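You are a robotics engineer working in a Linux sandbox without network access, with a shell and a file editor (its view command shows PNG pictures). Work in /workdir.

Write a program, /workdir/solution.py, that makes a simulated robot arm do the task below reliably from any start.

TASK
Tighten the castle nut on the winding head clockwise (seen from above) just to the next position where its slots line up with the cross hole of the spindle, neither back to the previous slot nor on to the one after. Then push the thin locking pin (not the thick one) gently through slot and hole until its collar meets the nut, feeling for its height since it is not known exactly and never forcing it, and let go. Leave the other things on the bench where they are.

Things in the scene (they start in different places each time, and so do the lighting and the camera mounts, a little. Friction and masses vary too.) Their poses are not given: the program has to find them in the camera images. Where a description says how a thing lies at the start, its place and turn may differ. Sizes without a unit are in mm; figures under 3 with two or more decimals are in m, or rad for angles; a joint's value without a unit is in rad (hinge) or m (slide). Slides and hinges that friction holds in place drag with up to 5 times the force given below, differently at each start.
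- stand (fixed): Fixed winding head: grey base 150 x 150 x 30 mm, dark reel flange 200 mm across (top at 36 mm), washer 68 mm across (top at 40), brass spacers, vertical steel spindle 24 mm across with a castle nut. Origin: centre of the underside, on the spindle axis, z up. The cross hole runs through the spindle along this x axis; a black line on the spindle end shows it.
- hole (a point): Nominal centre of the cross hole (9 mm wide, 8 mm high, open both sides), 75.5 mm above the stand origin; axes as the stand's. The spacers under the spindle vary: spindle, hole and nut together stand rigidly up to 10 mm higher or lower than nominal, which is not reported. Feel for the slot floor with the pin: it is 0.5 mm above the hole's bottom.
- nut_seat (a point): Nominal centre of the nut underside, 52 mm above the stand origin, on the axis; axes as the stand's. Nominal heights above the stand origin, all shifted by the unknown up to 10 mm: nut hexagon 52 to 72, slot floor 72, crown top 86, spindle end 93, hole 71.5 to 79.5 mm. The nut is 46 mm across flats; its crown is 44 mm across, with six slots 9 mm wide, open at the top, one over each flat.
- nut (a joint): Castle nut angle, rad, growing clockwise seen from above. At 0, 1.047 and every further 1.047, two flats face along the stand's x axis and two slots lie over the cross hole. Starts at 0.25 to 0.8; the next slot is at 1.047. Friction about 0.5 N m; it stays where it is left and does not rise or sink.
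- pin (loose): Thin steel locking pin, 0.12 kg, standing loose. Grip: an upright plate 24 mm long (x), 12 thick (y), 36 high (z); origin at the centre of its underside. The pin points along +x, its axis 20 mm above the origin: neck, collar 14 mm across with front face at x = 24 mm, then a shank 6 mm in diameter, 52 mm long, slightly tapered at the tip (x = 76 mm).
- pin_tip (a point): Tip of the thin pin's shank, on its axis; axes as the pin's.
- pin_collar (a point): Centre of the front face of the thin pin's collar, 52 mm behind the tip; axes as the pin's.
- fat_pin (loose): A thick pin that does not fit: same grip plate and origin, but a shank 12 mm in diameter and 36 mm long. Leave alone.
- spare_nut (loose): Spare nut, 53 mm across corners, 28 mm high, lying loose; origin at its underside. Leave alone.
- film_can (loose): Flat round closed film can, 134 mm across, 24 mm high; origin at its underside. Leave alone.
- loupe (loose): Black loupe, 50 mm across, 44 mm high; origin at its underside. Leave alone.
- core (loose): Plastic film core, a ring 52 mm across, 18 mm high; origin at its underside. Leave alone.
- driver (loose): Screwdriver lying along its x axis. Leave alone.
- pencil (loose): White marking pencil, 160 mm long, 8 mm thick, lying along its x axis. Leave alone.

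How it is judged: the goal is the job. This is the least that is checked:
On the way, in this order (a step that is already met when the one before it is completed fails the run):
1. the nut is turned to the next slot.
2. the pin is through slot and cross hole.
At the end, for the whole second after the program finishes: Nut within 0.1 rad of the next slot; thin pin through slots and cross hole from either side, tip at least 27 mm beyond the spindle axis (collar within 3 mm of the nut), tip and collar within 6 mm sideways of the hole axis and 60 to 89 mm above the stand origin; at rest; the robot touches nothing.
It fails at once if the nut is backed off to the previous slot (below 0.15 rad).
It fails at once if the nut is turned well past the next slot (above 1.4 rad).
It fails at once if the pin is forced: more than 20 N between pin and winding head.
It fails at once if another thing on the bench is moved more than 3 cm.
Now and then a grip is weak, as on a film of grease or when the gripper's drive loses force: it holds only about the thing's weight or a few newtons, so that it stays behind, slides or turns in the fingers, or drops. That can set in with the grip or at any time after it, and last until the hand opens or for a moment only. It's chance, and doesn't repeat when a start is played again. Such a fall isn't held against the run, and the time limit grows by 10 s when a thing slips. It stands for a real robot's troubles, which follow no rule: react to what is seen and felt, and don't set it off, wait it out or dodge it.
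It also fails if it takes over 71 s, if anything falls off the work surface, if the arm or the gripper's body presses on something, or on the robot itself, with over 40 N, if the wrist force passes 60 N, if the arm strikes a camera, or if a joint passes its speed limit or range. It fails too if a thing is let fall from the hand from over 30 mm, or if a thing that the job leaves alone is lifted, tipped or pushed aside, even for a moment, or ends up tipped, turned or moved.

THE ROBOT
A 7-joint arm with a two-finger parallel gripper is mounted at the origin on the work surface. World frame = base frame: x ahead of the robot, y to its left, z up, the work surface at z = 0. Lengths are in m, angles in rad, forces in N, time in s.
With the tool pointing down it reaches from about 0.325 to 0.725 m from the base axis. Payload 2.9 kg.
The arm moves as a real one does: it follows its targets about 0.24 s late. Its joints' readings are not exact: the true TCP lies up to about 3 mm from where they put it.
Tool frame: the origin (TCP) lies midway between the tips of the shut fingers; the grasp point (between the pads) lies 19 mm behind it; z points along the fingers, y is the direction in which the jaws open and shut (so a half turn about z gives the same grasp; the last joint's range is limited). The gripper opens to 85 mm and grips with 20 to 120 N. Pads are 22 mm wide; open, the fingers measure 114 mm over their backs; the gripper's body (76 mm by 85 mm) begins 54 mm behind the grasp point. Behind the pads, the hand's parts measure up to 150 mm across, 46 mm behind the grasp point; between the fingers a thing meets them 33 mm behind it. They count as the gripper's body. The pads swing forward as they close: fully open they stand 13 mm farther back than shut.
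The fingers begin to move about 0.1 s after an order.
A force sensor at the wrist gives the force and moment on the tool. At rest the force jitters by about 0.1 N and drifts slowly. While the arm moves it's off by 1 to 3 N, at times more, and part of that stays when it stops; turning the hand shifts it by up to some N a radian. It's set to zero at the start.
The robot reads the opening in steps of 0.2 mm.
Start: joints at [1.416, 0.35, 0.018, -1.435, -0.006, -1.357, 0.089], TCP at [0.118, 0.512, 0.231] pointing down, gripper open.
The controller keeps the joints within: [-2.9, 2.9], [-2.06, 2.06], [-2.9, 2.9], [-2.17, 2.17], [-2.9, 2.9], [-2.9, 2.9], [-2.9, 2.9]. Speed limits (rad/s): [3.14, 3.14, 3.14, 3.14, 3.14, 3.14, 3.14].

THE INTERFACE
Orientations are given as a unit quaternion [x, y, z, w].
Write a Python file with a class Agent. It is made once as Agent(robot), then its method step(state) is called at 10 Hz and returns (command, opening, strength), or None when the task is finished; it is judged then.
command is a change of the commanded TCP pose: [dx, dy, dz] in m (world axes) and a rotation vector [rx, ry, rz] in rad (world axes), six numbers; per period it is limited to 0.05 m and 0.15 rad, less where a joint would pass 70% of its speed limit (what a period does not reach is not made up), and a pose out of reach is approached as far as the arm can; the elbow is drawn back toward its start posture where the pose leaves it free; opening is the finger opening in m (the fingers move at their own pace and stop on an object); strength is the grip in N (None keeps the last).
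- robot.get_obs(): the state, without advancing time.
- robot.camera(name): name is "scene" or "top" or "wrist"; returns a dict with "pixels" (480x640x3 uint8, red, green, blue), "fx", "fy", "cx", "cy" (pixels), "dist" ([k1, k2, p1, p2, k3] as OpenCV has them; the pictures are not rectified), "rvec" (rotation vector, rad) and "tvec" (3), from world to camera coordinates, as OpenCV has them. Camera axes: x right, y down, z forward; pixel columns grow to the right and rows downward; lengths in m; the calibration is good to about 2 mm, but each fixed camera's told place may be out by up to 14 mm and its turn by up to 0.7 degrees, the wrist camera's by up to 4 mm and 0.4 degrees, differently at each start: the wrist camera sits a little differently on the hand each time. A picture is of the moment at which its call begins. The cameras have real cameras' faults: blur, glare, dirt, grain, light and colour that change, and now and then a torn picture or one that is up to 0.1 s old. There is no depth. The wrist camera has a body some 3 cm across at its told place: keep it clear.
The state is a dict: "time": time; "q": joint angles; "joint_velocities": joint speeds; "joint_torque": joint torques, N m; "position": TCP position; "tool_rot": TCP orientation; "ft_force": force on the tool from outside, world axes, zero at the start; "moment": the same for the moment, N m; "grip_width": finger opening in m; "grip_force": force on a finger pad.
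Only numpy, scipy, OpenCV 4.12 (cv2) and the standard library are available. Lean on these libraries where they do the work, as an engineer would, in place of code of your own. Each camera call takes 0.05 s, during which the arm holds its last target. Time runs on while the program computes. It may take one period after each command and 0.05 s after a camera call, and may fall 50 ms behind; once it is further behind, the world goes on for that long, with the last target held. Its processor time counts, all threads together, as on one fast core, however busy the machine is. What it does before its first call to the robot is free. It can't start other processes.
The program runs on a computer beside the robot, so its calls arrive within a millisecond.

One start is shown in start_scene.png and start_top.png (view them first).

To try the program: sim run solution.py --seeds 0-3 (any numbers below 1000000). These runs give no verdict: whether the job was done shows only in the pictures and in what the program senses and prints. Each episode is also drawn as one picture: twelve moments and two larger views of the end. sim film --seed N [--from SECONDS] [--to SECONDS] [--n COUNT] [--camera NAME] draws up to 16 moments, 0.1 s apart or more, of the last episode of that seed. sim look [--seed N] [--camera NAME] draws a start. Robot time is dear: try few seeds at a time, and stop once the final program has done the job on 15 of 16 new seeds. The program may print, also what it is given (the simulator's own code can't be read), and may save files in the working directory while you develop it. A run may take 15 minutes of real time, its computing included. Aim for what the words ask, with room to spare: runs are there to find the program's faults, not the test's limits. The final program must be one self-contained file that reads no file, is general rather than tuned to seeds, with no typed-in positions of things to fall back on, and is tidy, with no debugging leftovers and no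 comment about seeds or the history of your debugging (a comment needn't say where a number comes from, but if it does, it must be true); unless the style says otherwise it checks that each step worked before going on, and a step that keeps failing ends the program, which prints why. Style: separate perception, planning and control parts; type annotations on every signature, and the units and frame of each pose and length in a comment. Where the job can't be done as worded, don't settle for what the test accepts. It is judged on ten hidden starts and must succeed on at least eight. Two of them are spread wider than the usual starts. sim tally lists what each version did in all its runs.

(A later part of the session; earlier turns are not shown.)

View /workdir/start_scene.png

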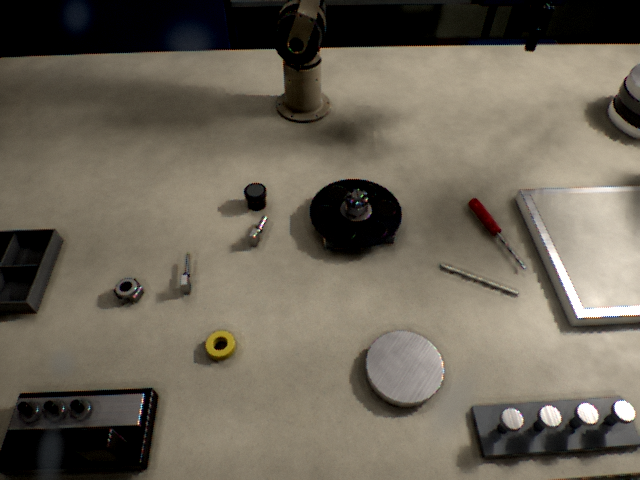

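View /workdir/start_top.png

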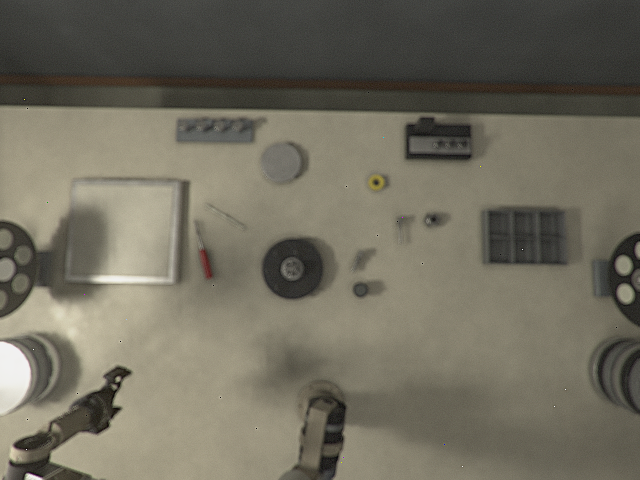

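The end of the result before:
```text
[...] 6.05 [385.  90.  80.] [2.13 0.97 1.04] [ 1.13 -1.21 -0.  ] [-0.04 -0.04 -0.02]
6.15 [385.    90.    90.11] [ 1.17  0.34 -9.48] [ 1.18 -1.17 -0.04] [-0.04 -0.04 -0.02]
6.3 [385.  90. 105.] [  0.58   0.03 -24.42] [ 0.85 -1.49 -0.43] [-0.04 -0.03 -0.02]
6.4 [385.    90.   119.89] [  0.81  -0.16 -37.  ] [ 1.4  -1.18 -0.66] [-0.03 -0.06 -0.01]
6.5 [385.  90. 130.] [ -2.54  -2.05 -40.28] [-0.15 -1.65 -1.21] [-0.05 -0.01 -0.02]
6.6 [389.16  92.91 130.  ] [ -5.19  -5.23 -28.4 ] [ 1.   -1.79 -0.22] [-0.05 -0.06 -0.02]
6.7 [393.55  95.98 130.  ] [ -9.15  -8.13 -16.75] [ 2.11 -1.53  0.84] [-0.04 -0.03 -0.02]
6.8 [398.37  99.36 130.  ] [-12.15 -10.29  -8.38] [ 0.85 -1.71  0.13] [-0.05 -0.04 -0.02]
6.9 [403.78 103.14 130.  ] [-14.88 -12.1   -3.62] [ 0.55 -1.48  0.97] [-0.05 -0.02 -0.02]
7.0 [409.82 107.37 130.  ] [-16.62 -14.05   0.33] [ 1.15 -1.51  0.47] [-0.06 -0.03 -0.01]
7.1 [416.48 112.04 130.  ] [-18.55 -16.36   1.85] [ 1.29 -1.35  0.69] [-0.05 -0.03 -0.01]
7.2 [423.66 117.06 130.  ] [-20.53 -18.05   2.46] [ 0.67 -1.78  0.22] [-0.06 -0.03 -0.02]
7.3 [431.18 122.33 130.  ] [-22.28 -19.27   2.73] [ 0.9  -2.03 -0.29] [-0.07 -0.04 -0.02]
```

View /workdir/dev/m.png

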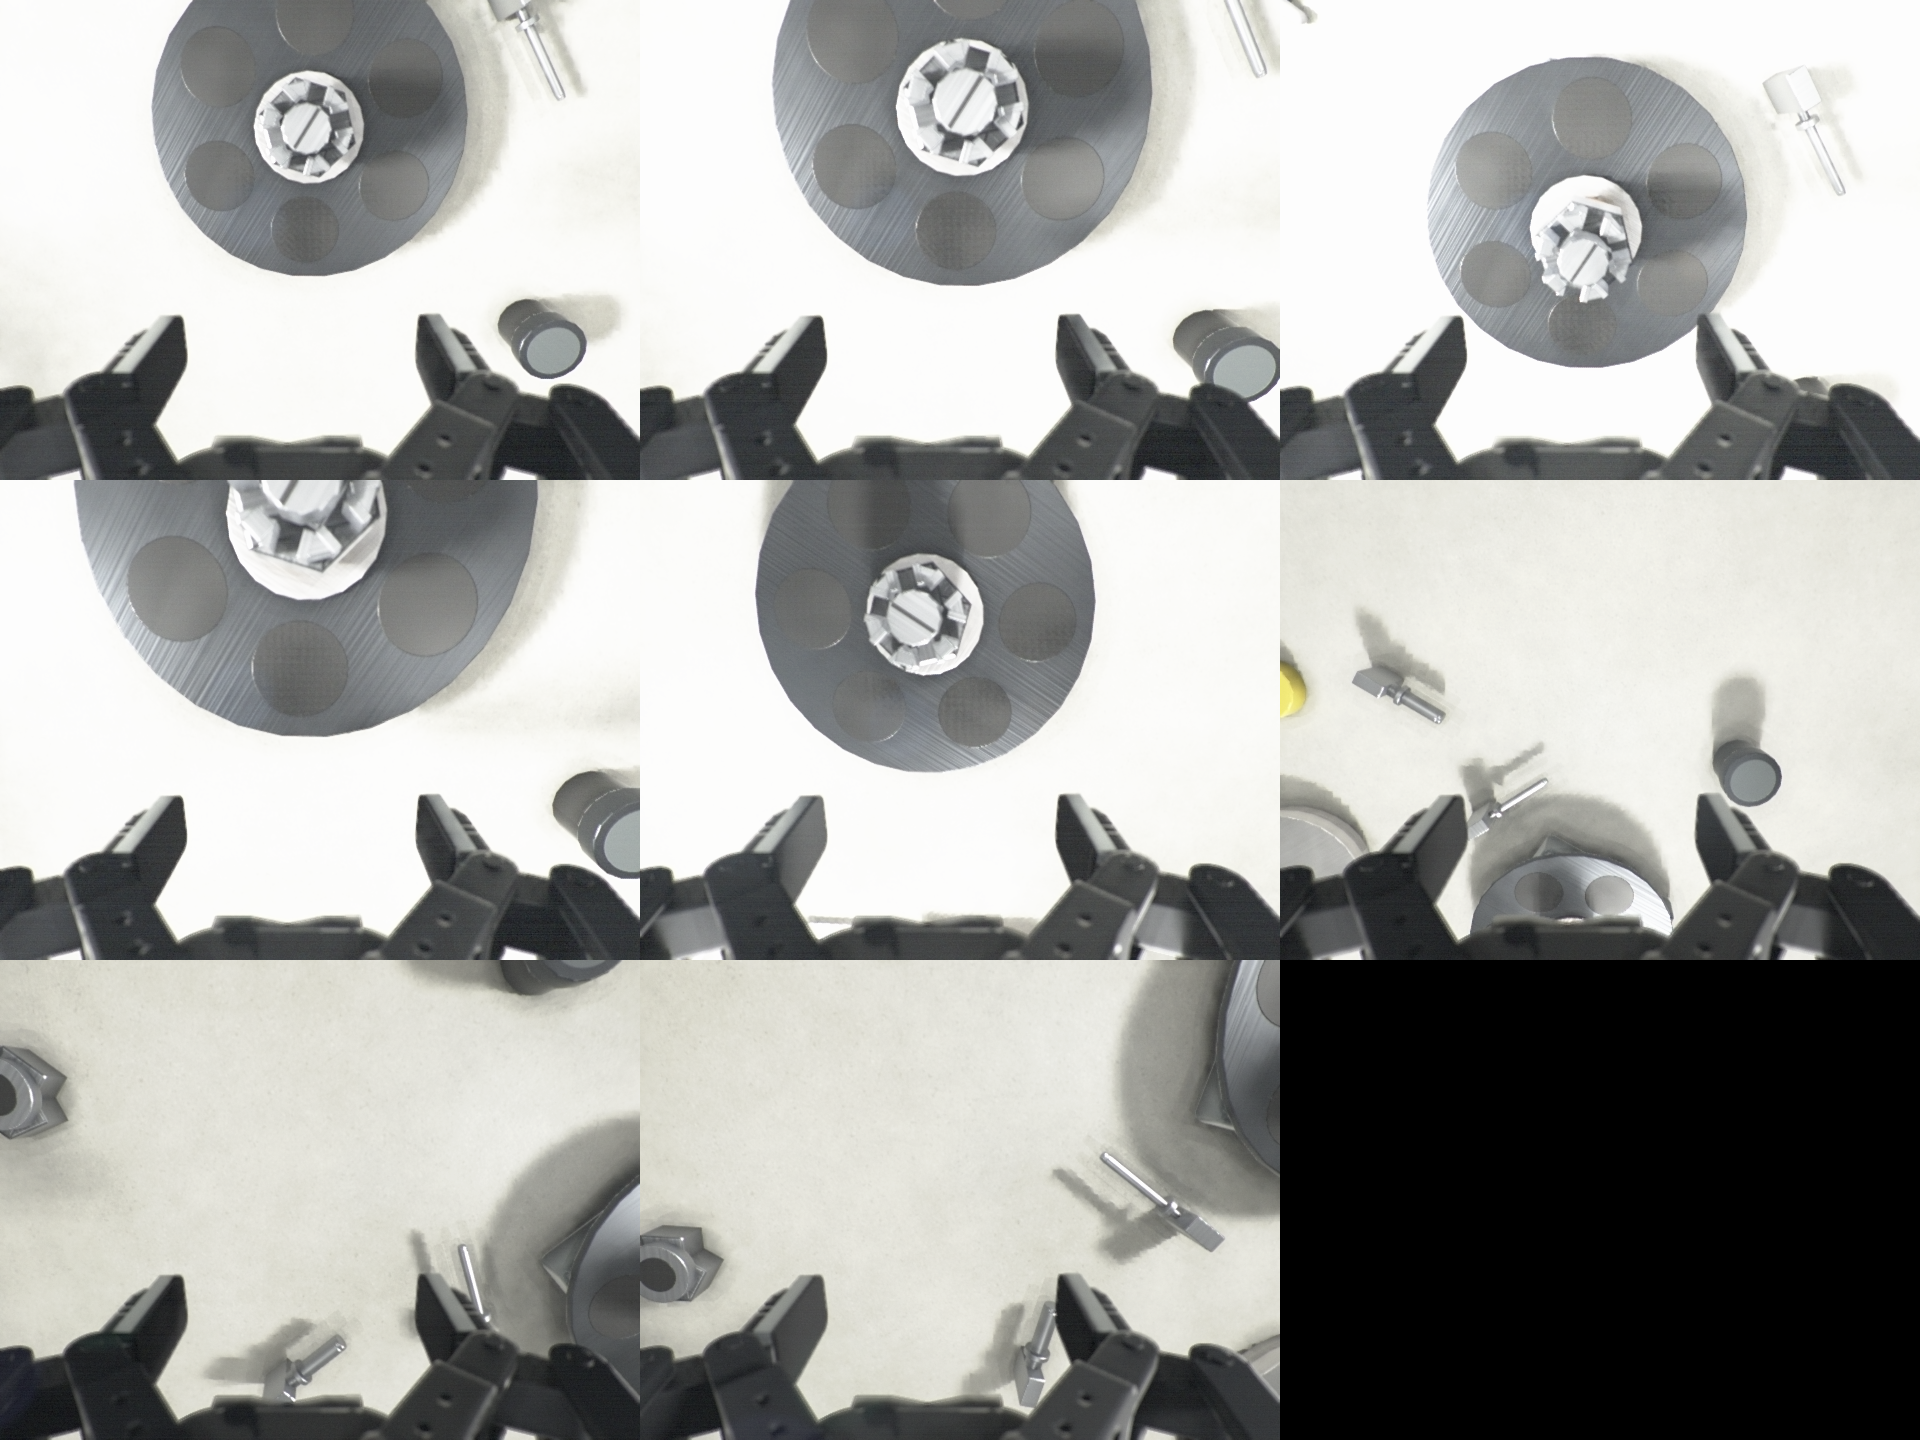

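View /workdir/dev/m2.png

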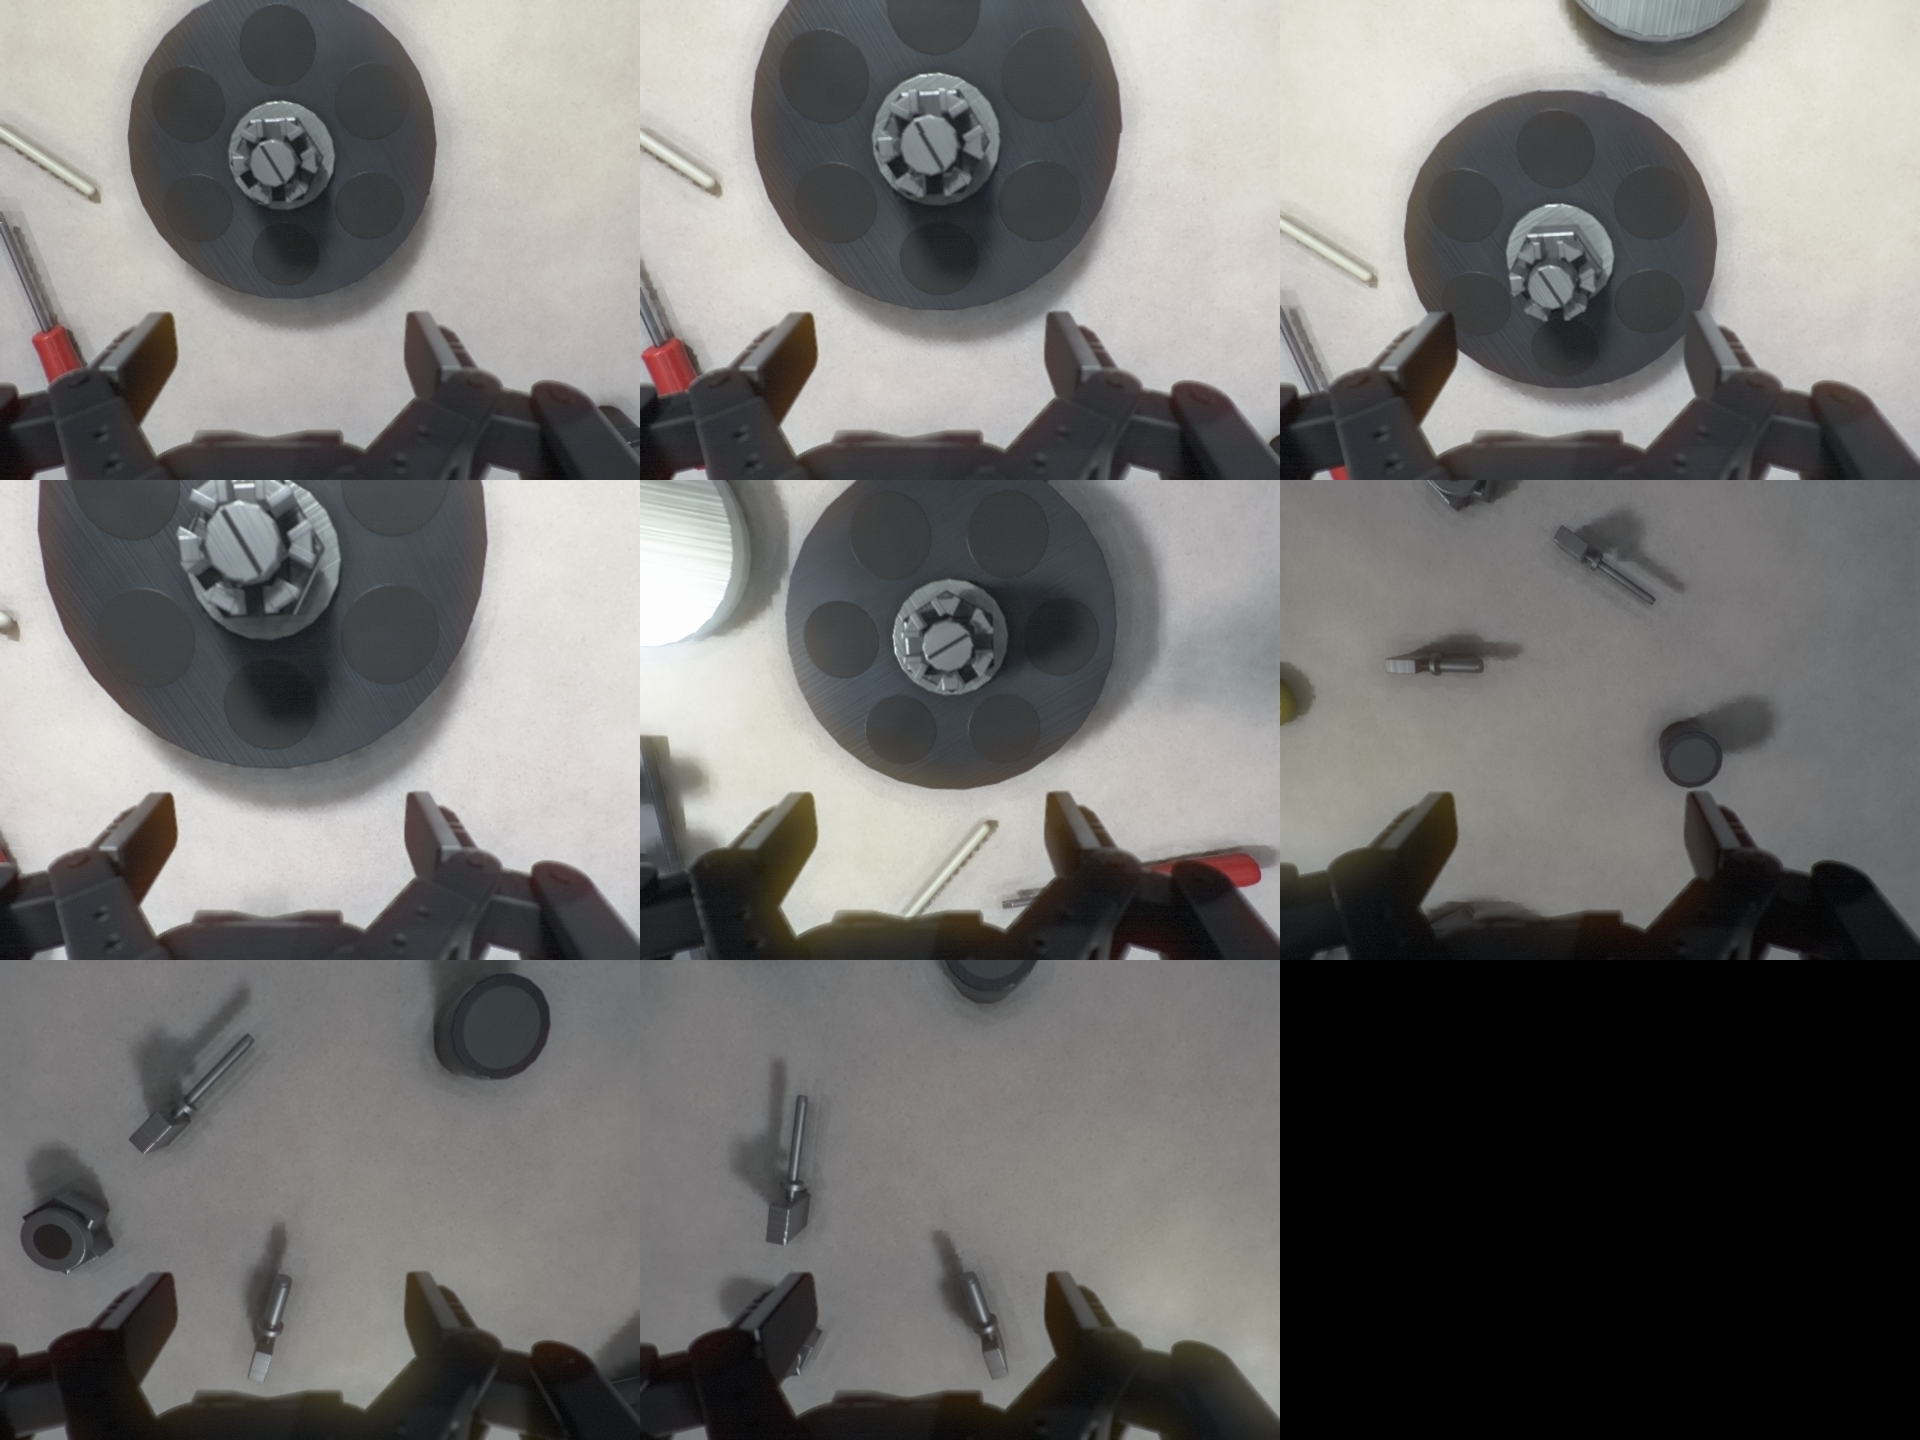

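```bash
cd /workdir; python3 - <<'E'
import pickle,glob,cv2,numpy as np
rows=[]
for f,cs in zip(sorted(glob.glob('data/p1*')),[[('n1',323,107),('n2',305,245),('n4',282,135)],[('n1',293,140),('n2',275,275),('n3',252,80)]]):
    pics,log=pickle.load(open(f,'rb')); d={t:c for t,c,o in pics}
    rows.append(np.hstack([cv2.resize(d[t]['pixels'][y-80:y+80,x-80:x+80,::-1],None,fx=4,fy=4,interpolation=cv2.INTER_CUBIC) for t,x,y in cs]))
cv2.imwrite('dev/m.png',np.vstack(rows))
rows=[]
for f,cs in zip(sorted(glob.glob('data/p1*')),[[('n2',530,130),('p2',520,240),('p0',120,210)],[('p1',190,130),('p2',160,210),('p1',270,370)]]):
    pics,log=pickle.load(open(f,'rb')); d={t:c for t,c,o in pics}
    rows.append(np.hstack([cv2.resize(d[t]['pixels'][y-80:y+80,x-80:x+80,::-1],None,fx=4,fy=4,interpolation=cv2.INTER_CUBIC) for t,x,y in cs]))
cv2.imwrite('dev/m2.png',np.vstack(rows))
E
```

View /workdir/dev/m.png

View /workdir/dev/m2.png

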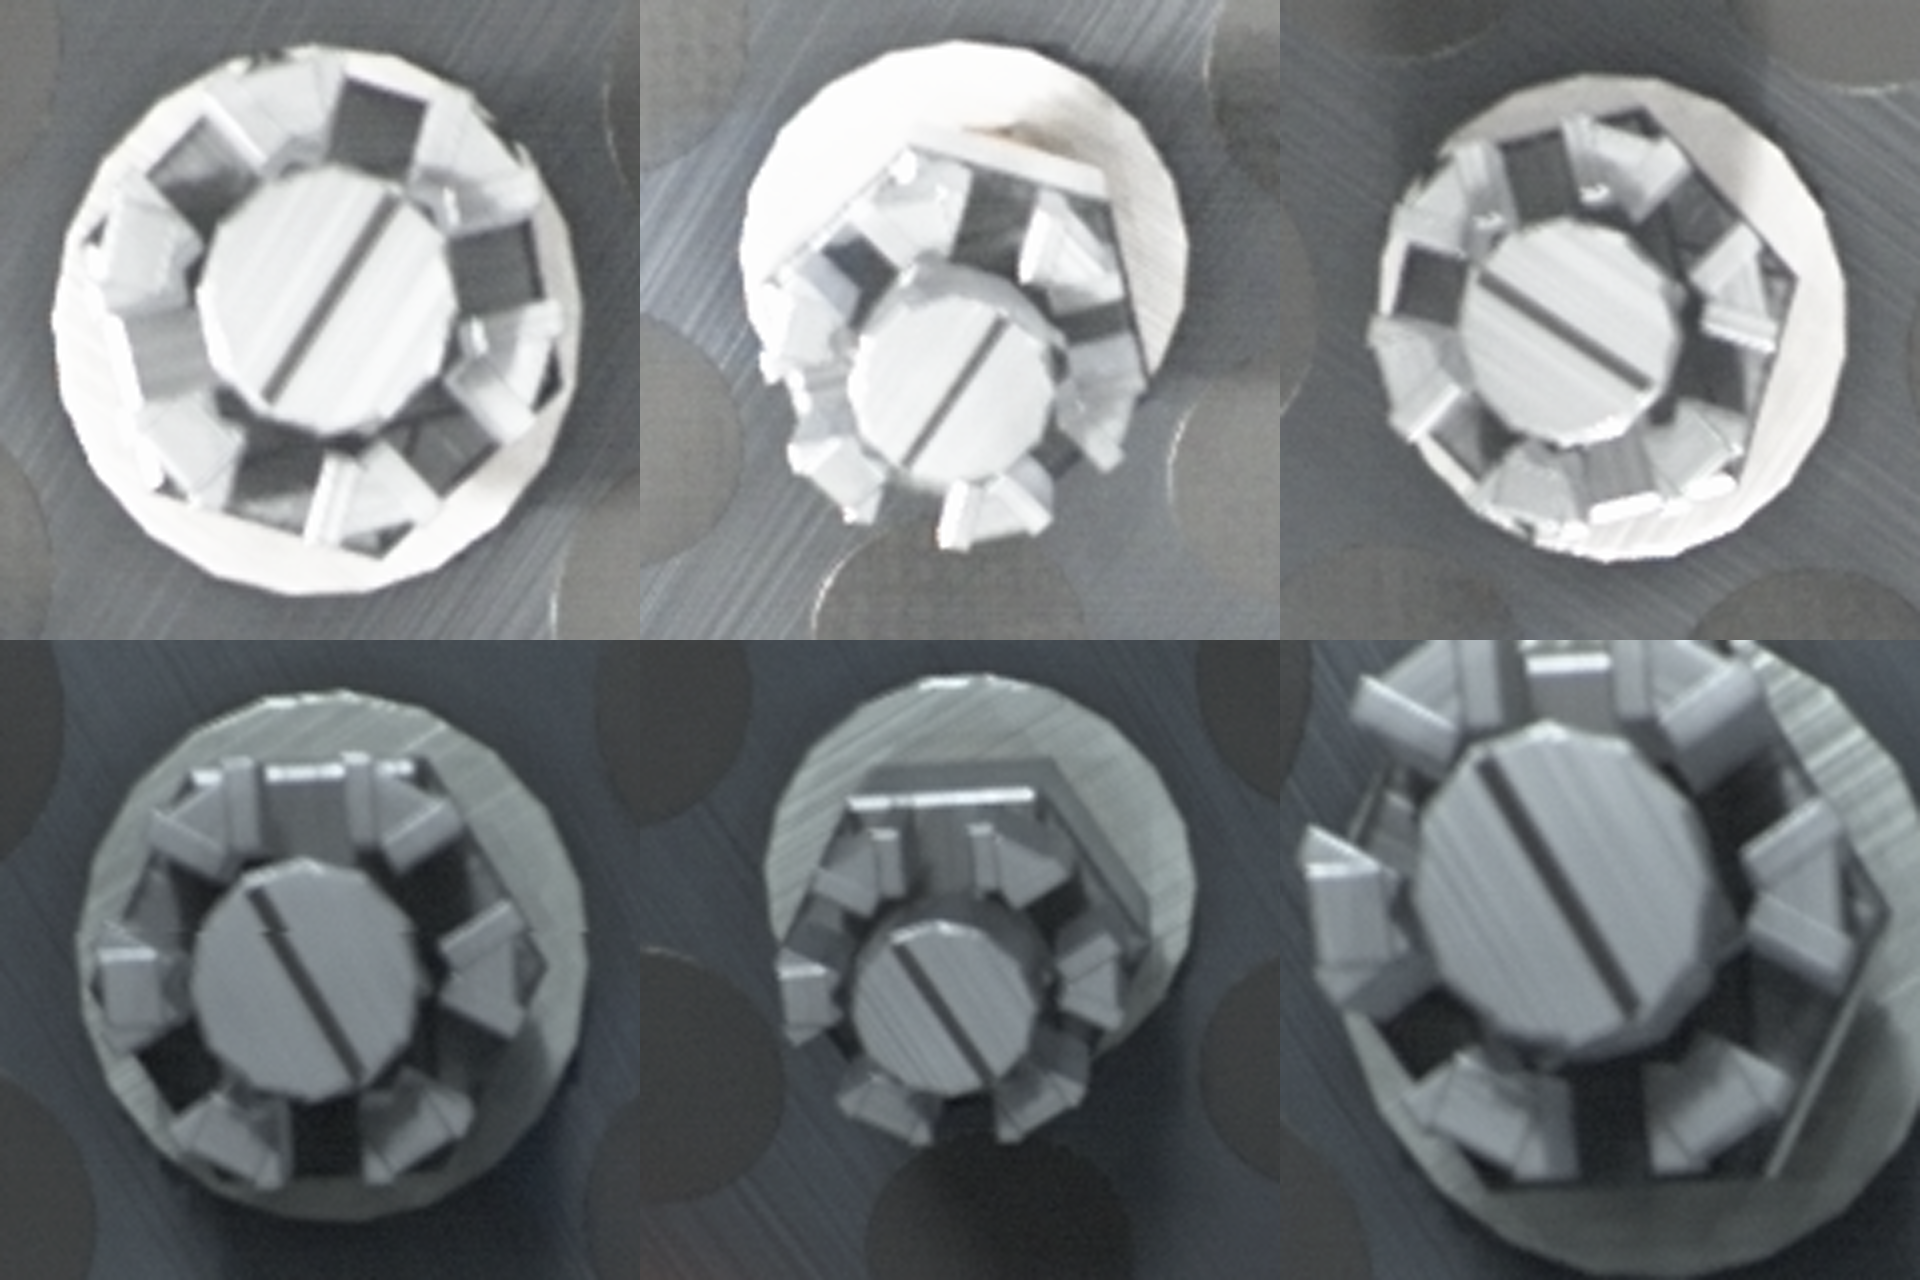

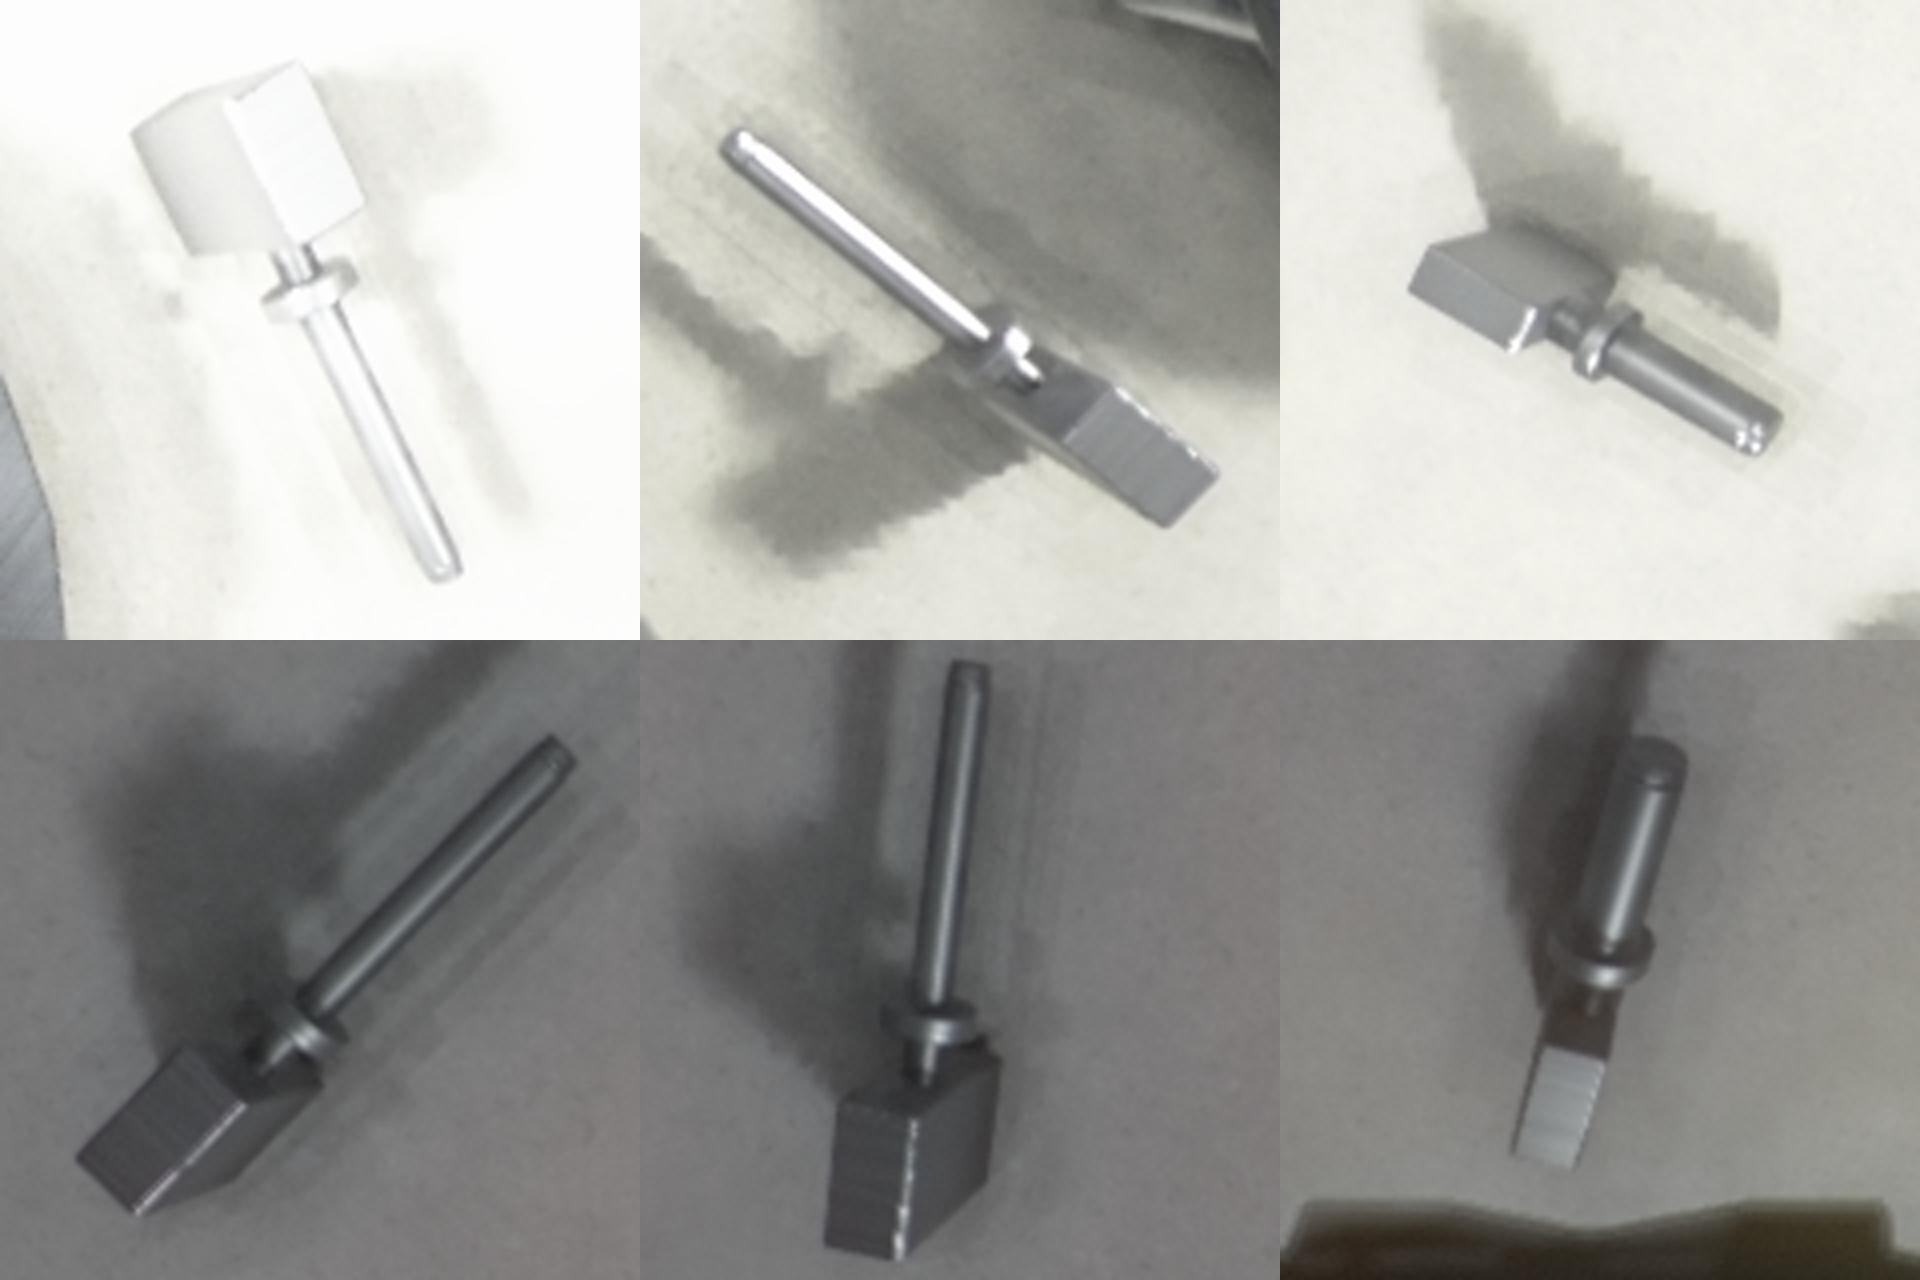

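```bash
cd /workdir; cat > dev/a_head.py <<'E'
"""Tighten a castle nut to its next slot and lock it with the thin pin.

Units are m, rad, N and s throughout. Frames:
  world  robot base: x ahead, y left, z up, bench at z = 0
  tool   origin at the TCP, z along the fingers, y along the jaws, wrist camera on the +x side
  pin    origin on the shank's axis in the middle of the grip plate, x toward the tip
A yaw is an angle about world z, counter-clockwise seen from above.
"""
from __future__ import annotations

from dataclasses import dataclass, replace
from typing import Any, Callable, Generator, Optional, Sequence

import cv2
import numpy as np
from scipy.optimize import least_squares
from scipy.spatial.transform import Rotation

Array = np.ndarray
Command = tuple[Array, float, float]  # change of pose (m, rad; world), opening (m), grip (N)
Steps = Generator[Command, None, Any]  # a motion: yields one command per period

cv2.setNumThreads(1)

# Winding head (m). Heights are above the bench; those of nut and spindle are nominal.
FLANGE_RADIUS, FLANGE_TOP = 0.100, 0.036
WASHER_RADIUS, WASHER_TOP = 0.034, 0.040
HEX_BOTTOM, SLOT_FLOOR, CROWN_TOP, SPINDLE_TOP = 0.052, 0.072, 0.086, 0.093
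FLAT_RADIUS, CROWN_RADIUS, SPINDLE_RADIUS = 0.023, 0.022, 0.012
SLOT_HALF_WIDTH = 0.0045
SLOT_PITCH = np.pi / 3  # rad

# Pins (m, pin frame).
PLATE_HALF_LENGTH, PLATE_HALF_THICKNESS = 0.012, 0.006
PLATE_BELOW, PLATE_ABOVE = 0.020, 0.016
COLLAR_BACK, COLLAR_FRONT = 0.020, 0.024


@dataclass(frozen=True)
class PinShape:
    """What tells the two pins apart (m, pin frame)."""
    shank_radius: float
    collar_radius: float
    tip: float


THIN = PinShape(0.003, 0.007, 0.076)
THICK = PinShape(0.006, 0.009, 0.060)


class Failure(Exception):
    """A step of the job could not be done."""


def wrap(angle: float, period: float = 2 * np.pi) -> float:
    """The equivalent angle (rad) nearest to zero."""
    return (angle + period / 2) % period - period / 2


def heading(yaw: float) -> Array:
    """Horizontal unit vector (world) of a yaw."""
    return np.array([np.cos(yaw), np.sin(yaw), 0.0])


def turn_z(yaw: float) -> Array:
    """Rotation matrix about z."""
    c, s = np.cos(yaw), np.sin(yaw)
    return np.array([[c, -s, 0.0], [s, c, 0.0], [0.0, 0.0, 1.0]])


E
cat > dev/b_perc.py <<'E'
# ======================================================================================
# Perception
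# ======================================================================================

@dataclass
class Edges:
    """Samples along the edges of a model."""
    points: Array  # (n, 3) m
    tangents: Array  # (n, 3) unit vectors
    signed: Array  # (n,) True where the left side, seen from above, is known to be the brighter

    @staticmethod
    def line(start: Sequence[float], end: Sequence[float], count: int, signed: bool = False) -> Edges:
        a, b = np.array(start, float), np.array(end, float)
        share = (np.arange(count)[:, None] + 0.5) / count
        tangent = (b - a) / np.linalg.norm(b - a)
        return Edges(a + share * (b - a), np.tile(tangent, (count, 1)), np.full(count, signed))

    @staticmethod
    def circle(radius: float, height: float, count: int, bright_inside: bool) -> Edges:
        angle = np.arange(count) * 2 * np.pi / count
        c, s, zero = np.cos(angle), np.sin(angle), np.zeros(count)
        tangents = np.c_[-s, c, zero] * (1 if bright_inside else -1)
        return Edges(np.c_[radius * c, radius * s, zero + height], tangents, np.full(count, True))

    @staticmethod
    def join(parts: Sequence[Edges]) -> Edges:
        return Edges(np.vstack([e.points for e in parts]), np.vstack([e.tangents for e in parts]),
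                     np.concatenate([e.signed for e in parts]))

    def placed(self, rotation: Array, origin: Array) -> Edges:
        return Edges(self.points @ rotation.T + origin, self.tangents @ rotation.T, self.signed)


class View:
    """One undistorted picture, with the pose it was taken from."""

    def __init__(self, shot: dict[str, Any], state: Optional[dict[str, Any]] = None) -> None:
        """`state` is the robot's state for a wrist picture, None for a fixed camera."""
        self.matrix = np.array([[shot["fx"], 0, shot["cx"]], [0, shot["fy"], shot["cy"]], [0, 0, 1]])
        grey = cv2.cvtColor(shot["pixels"], cv2.COLOR_RGB2GRAY).astype(np.float32)
        grey = cv2.undistort(np.log(grey + 25), self.matrix, np.asarray(shot["dist"], float))
        self.valid = cv2.erode((grey > 3).astype(np.float32), np.ones((9, 9)), borderValue=0)
        self.image = cv2.GaussianBlur(grey, (0, 0), 0.6)  # log brightness
        self.rotation = Rotation.from_rotvec(shot["rvec"]).as_matrix()  # world to camera
        self.told_eye = -self.rotation.T @ np.asarray(shot["tvec"])  # m, world
        self.eye = self.told_eye  # m, world
        self.tool = np.eye(3)  # tool to world
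        self.tcp = np.zeros(3)  # m, world
        if state is not None:
            self.tool = Rotation.from_quat(state["tool_rot"]).as_matrix()
            self.tcp = np.array(state["position"])

    def correct(self, offset: Array) -> View:
        """Apply the error of the wrist camera's told place (m, tool)."""
        self.eye = self.told_eye + self.tool @ offset
        return self

    def hide_fingers(self) -> View:
        """Ignore the rows in which the fingers appear."""
        row = self.project(self.tcp + self.tool @ np.array([0.016, 0.0, 0.0]))[1]
        self.valid[int(row):] = 0
        return self

    def project(self, points: Array) -> Array:
        """Pixels (..., 2) of world points (..., 3)."""
        ray = (points - self.eye) @ (self.matrix @ self.rotation).T
        return ray[..., :2] / np.maximum(ray[..., 2:], 1e-6)

    def normals(self, edges: Edges) -> tuple[Array, Array]:
        """Pixels of world edge samples and the unit normals toward their left side."""
        pixels = self.project(edges.points)
        along = self.project(edges.points + 1e-4 * edges.tangents) - pixels
        along /= np.linalg.norm(along, axis=-1, keepdims=True) + 1e-12
        return pixels, np.stack([along[..., 1], -along[..., 0]], -1)

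    def contrast(self, edges: Edges) -> Array:
        """How well each world edge sample is borne out by the picture, 0 to 1 (negative: reversed)."""
        pixels, normals = self.normals(edges)
        step = sample(self.image, pixels + normals) - sample(self.image, pixels - normals)
        step = np.where(edges.signed, step, np.abs(step))
        return step / (np.abs(step) + 0.1) * sample(self.valid, pixels)

    def plan_view(self, grid: Grid, height: float) -> tuple[Array, Array]:
        """The picture and its validity as seen from above on the level plane at `height` (m)."""
        plane = np.array([[grid.step, 0, grid.x0], [0, grid.step, grid.y0], [0, 0, height]])
        plane[:, 2] -= self.eye
        warp = self.matrix @ self.rotation @ plane
        flags = cv2.INTER_LINEAR | cv2.WARP_INVERSE_MAP
        size = (grid.size, grid.size)
        return (cv2.warpPerspective(self.image, warp, size, flags=flags, borderMode=cv2.BORDER_REPLICATE),
                cv2.warpPerspective(self.valid, warp, size, flags=flags))


@dataclass(frozen=True)
class Grid:
    """A square raster in a level plane: columns along world x, rows along world y."""
    x0: float  # m, world
    y0: float  # m, world
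    step: float  # m
    size: int

    @staticmethod
    def around(centre: Sequence[float], reach: float, step: float) -> Grid:
        half = int(round(reach / step))
        return Grid(centre[0] - half * step, centre[1] - half * step, step, 2 * half + 1)

    def place(self, row: Any, column: Any) -> Array:
        """World xy (m) of cells."""
        return np.stack([self.x0 + column * self.step, self.y0 + row * self.step], -1)


def sample(image: Array, pixels: Array) -> Array:
    """Bilinear samples of an image at pixels (..., 2); zero outside."""
    where = pixels.astype(np.float32).reshape(-1, pixels.shape[-2], 2)
    return cv2.remap(image, where, None, cv2.INTER_LINEAR).reshape(pixels.shape[:-1])


def find_edges(view: View, edges: Edges, reach: float) -> tuple[Array, Array, Array]:
    """Search `reach` pixels across each world edge sample: found pixels, normals and weights."""
    pixels, normals = view.normals(edges)
    shifts = np.arange(-reach - 1, reach + 1.01, 0.25)
    profile = sample(view.image, pixels[:, None] + shifts[:, None] * normals[:, None])
    slope, shifts = profile[:, 6:] - profile[:, :-6], shifts[3:-3]
    slope = np.where(edges.signed[:, None], slope, np.abs(slope))
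    middle = slope[:, 1:-1]
    peaks = np.where((middle >= slope[:, :-2]) & (middle > slope[:, 2:]), np.maximum(middle, 0), 0)
    best = np.argmax(peaks * np.exp(-(shifts[1:-1] / reach) ** 2), axis=1)
    strength = peaks[np.arange(len(best)), best]
    weights = strength ** 2 / (strength ** 2 + 0.05 ** 2) * (sample(view.valid, pixels) > 0.99)
    return pixels + shifts[1:-1][best, None] * normals, normals, weights


def fit_edges(views: Sequence[View], model: Callable[[Array, View], Edges], start: Array, spread: Array,
              reaches: Sequence[float]) -> Array:
    """Adjust a model's parameters until its world edges lie on those in the pictures.

    `spread` says how far each parameter may plausibly be from `start`; zero holds it.
    There is one round for each search range in `reaches` (pixels).
    """
    free = np.eye(len(start))[spread > 0] * spread
    change = np.zeros(len(free))
    for reach in reaches:
        values = start + change @ free
        errors, slopes, weights = [], [], []
        for view in views:
            edges = model(values, view)
            found, normals, weight = find_edges(view, edges, reach)
            pixels = view.project(edges.points)
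            moved = np.array([view.project(model(values + 1e-3 * f, view).points) - pixels for f in free])
            slopes.append(np.einsum("knd,nd->nk", moved, normals) * 1e3)
            errors.append(np.sum((pixels - found) * normals, axis=1))
            weights.append(weight)
        root = np.sqrt(np.concatenate(weights))
        jacobian = np.vstack([np.vstack(slopes) * root[:, None], 0.5 * np.eye(len(free))])
        residual = np.r_[np.concatenate(errors) * root, 0.5 * change]
        change = change + least_squares(lambda d: residual + jacobian @ d, np.zeros(len(free)),
                                        lambda d: jacobian.copy(), loss="cauchy", f_scale=reach / 3,
                                        max_nfev=8).x
    return start + change @ free


def support(view: View, edges: Edges) -> float:
    """Share (0 to 1) of the world edge samples that lie on an edge in the picture."""
    return float(np.mean(find_edges(view, edges, 1.25)[2]))


# ---- The winding head ----

@dataclass(frozen=True)
class Head:
    """Pose of the winding head."""
    x: float  # m, world: spindle axis
    y: float
    lift: float  # m: height of spindle and nut above nominal
    hole_yaw: float  # rad, world: cross hole (modulo a half turn)
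    slot_yaw: float  # rad, world: a slot of the nut (modulo the slot pitch)

    def point(self, height: float) -> Array:
        """World point (m) on the axis at a nominal height of nut or spindle."""
        return np.array([self.x, self.y, height + self.lift])

    def values(self) -> Array:
        return np.array([self.x, self.y, self.lift, self.hole_yaw, self.slot_yaw])

    def misalignment(self) -> float:
        """Clockwise turn (rad) that puts the nearest slot over the hole."""
        return wrap(self.slot_yaw - self.hole_yaw, SLOT_PITCH)


def nut_model() -> Edges:
    """Slot walls and hexagon, about the axis at nominal height, a slot along x."""
    w, corner = SLOT_HALF_WIDTH, FLAT_RADIUS * np.tan(np.pi / 6)
    sector = Edges.join([
        Edges.line((0.014, w, CROWN_TOP), (0.0215, w, CROWN_TOP), 8, signed=True),
        Edges.line((0.0215, -w, CROWN_TOP), (0.014, -w, CROWN_TOP), 8, signed=True),
        Edges.line((FLAT_RADIUS, -corner, SLOT_FLOOR), (FLAT_RADIUS, corner, SLOT_FLOOR), 8)])
    return Edges.join([sector.placed(turn_z(k * SLOT_PITCH), np.zeros(3)) for k in range(6)])


def mark_model() -> Edges:
    """The black line on the spindle end, along x at nominal height."""
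    w, z = 0.0008, SPINDLE_TOP
    return Edges.join([Edges.line((-0.01, w, z), (0.01, w, z), 24, signed=True),
                       Edges.line((0.01, -w, z), (-0.01, -w, z), 24, signed=True)])


NUT_EDGES = nut_model()
MARK_EDGES = mark_model()
SPINDLE_EDGES = Edges.circle(0.0116, SPINDLE_TOP, 36, bright_inside=True)
REEL_EDGES = Edges.join([Edges.circle(FLANGE_RADIUS - 0.0003, FLANGE_TOP, 90, bright_inside=False),
                         Edges.circle(WASHER_RADIUS - 0.0003, WASHER_TOP, 40, bright_inside=True)])


def find_flange(views: Sequence[View], grid: Grid) -> Array:
    """World xy (m) of the dark flange: the place darkest compared with all sides around it."""
    half = int(0.125 / grid.step)
    rows, columns = np.mgrid[-half:half + 1, -half:half + 1] * grid.step
    radius = np.hypot(rows, columns)
    outer, inner = (radius > 0.102) & (radius < 0.118), (radius > 0.075) & (radius < 0.098)
    sector = np.floor(np.arctan2(rows, columns) / (np.pi / 4)) % 8
    score = np.zeros((grid.size, grid.size), np.float32)
    for view in views:
        image, valid = view.plan_view(grid, FLANGE_TOP)
        for k in range(8):
            out, inside = outer & (sector == k), inner & (sector == k)
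            step = cv2.filter2D(image, -1, (out / out.sum() - inside / inside.sum()).astype(np.float32))
            seen = cv2.filter2D(valid, -1, (out / out.sum()).astype(np.float32)) > 0.9
            score += step / (np.abs(step) + 0.3) * seen
    if score.max() < 2.0 * len(views):
        raise Failure("the winding head is not to be seen")
    return grid.place(*np.unravel_index(score.argmax(), score.shape))


def head_edges(values: Array, view: View) -> Edges:
    """World edges of the head; `values` are a Head's, then a further camera offset (m, tool)."""
    x, y, lift, hole_yaw, slot_yaw = values[:5]
    base = np.array([x, y, 0.0]) - view.tool @ values[5:]
    top = base + [0.0, 0.0, lift]
    return Edges.join([REEL_EDGES.placed(np.eye(3), base), SPINDLE_EDGES.placed(np.eye(3), top),
                       MARK_EDGES.placed(turn_z(hole_yaw), top), NUT_EDGES.placed(turn_z(slot_yaw), top)])


def best_placement(view: View, edges: Edges, origins: Array, yaws: Array) -> tuple[Array, float]:
    """Of all combinations of world origins (m) and yaws, the one where a model shows best."""
    scores = []
    for yaw in yaws:
        turned = edges.placed(turn_z(yaw), np.zeros(3))
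        scores.append(view.contrast(replace(turned, points=turned.points + origins[:, None])).mean(axis=1))
    yaw_index, origin_index = np.unravel_index(np.argmax(scores), (len(yaws), len(origins)))
    return origins[origin_index], float(yaws[yaw_index])


def detect_head(view: View, near: Array) -> Head:
    """Find the head in a wrist picture from scratch; `near` is its rough world xy (m)."""
    centre = find_flange([view], Grid.around(near, 0.16, 0.0025))
    x, y, z = fit_edges([view], lambda v, _: REEL_EDGES.placed(np.eye(3), v), np.r_[centre, 0.0],
                        np.array([0.005, 0.005, 0.003]), (10, 6, 3, 2))
    side = np.cross([0.0, 0.0, 1.0], view.eye - [x, y, 0.0])
    side /= np.linalg.norm(side) + 1e-9
    origins = np.array([[x, y, z + lift] + shift * side for lift in np.arange(-0.013, 0.0131, 0.001)
                        for shift in (-0.0006, 0.0, 0.0006)])
    top, hole_yaw = best_placement(view, Edges.join([MARK_EDGES, SPINDLE_EDGES]), origins,
                                   np.arange(0, np.pi, 0.04))
    slot_yaw = best_placement(view, NUT_EDGES, top[None], np.arange(0, SLOT_PITCH, 0.015))[1]
    start = np.array([x, y, top[2] - z, hole_yaw, slot_yaw, *(view.tool.T @ [0.0, 0.0, -z])])
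    spread = np.array([0.001, 0.001, 0.002, 0.05, 0.05, 0.0, 0.0, 0.002])
    return Head(*fit_edges([view], head_edges, start, spread, (3, 2, 1.5))[:5])


E
cat > dev/t1.py <<'E'
import sys,pickle,glob,time
exec(open('/workdir/dev/a_head.py').read()+open('/workdir/dev/b_perc.py').read())
np.set_printoptions(precision=3,suppress=True,linewidth=200)
def draw(view,c,edges,cen,half=80,s=4):
    im=cv2.undistort(c['pixels'],view.matrix,c['dist'])[...,::-1]
    x,y=view.project(cen).astype(int)
    im=cv2.warpAffine(im,np.array([[s,0,-(x-half)*s],[0,s,-(y-half)*s]],float),(2*half*s,2*half*s),flags=cv2.INTER_CUBIC)
    for u,v in (view.project(edges.points)-[x-half,y-half])*s: cv2.circle(im,(int(round(u)),int(round(v))),1,(0,0,255),-1)
    return im
if __name__=='__main__':
  rows=[]
  for f in sorted(glob.glob('data/p1*')):
    pics,log=pickle.load(open(f,'rb')); d={t:(c,o) for t,c,o in pics}
    t=time.time(); near=find_flange([View(d['scene'][0]),View(d['top'][0])],Grid.around((0.45,0),0.5,0.006)); print(near,time.time()-t)
    row=[]
    for tag in ('n0','n1','n1b','n2','n4'):
        t=time.time(); v=View(*d[tag]).hide_fingers(); h=detect_head(v,near); print(tag,h.values()*[1e3,1e3,1e3,1,1],round(h.misalignment(),3),round(time.time()-t,3))
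        val=fit_edges([v],head_edges,np.r_[h.values(),0,0,0],np.array([.001,.001,.002,.05,.05,0,0,.003]),(5,3,2,1.5)); print('    ',val*[1e3,1e3,1e3,1,1,1e3,1e3,1e3])
        if tag in('n1','n2','n4'): row.append(draw(v,d[tag][0],head_edges(val,v),h.point(0.08)))
    rows.append(np.hstack(row))
  cv2.imwrite('dev/m.png',np.vstack(rows))
E
python3 dev/t1.py
```

View /workdir/dev/m.png

```text
[0.492 0.09 ] 0.09441375732421875
n0 [495.613  87.891   5.99    2.561   0.773] 0.306 0.162
     [495.584  87.898   6.076   2.565   0.774   0.      0.      1.237]
Traceback (most recent call last):
  File "/workdir/dev/t1.py", line 17, in <module>
    t=time.time(); v=View(*d[tag]).hide_fingers(); h=detect_head(v,near); print(tag,h.values()*[1e3,1e3,1e3,1,1],round(h.misalignment(),3),round(time.time()-t,3))
                                                     ~~~~~~~~~~~^^^^^^^^
  File "<string>", line 326, in detect_head
  File "<string>", line 301, in find_flange
Failure: the winding head is not to be seen
```

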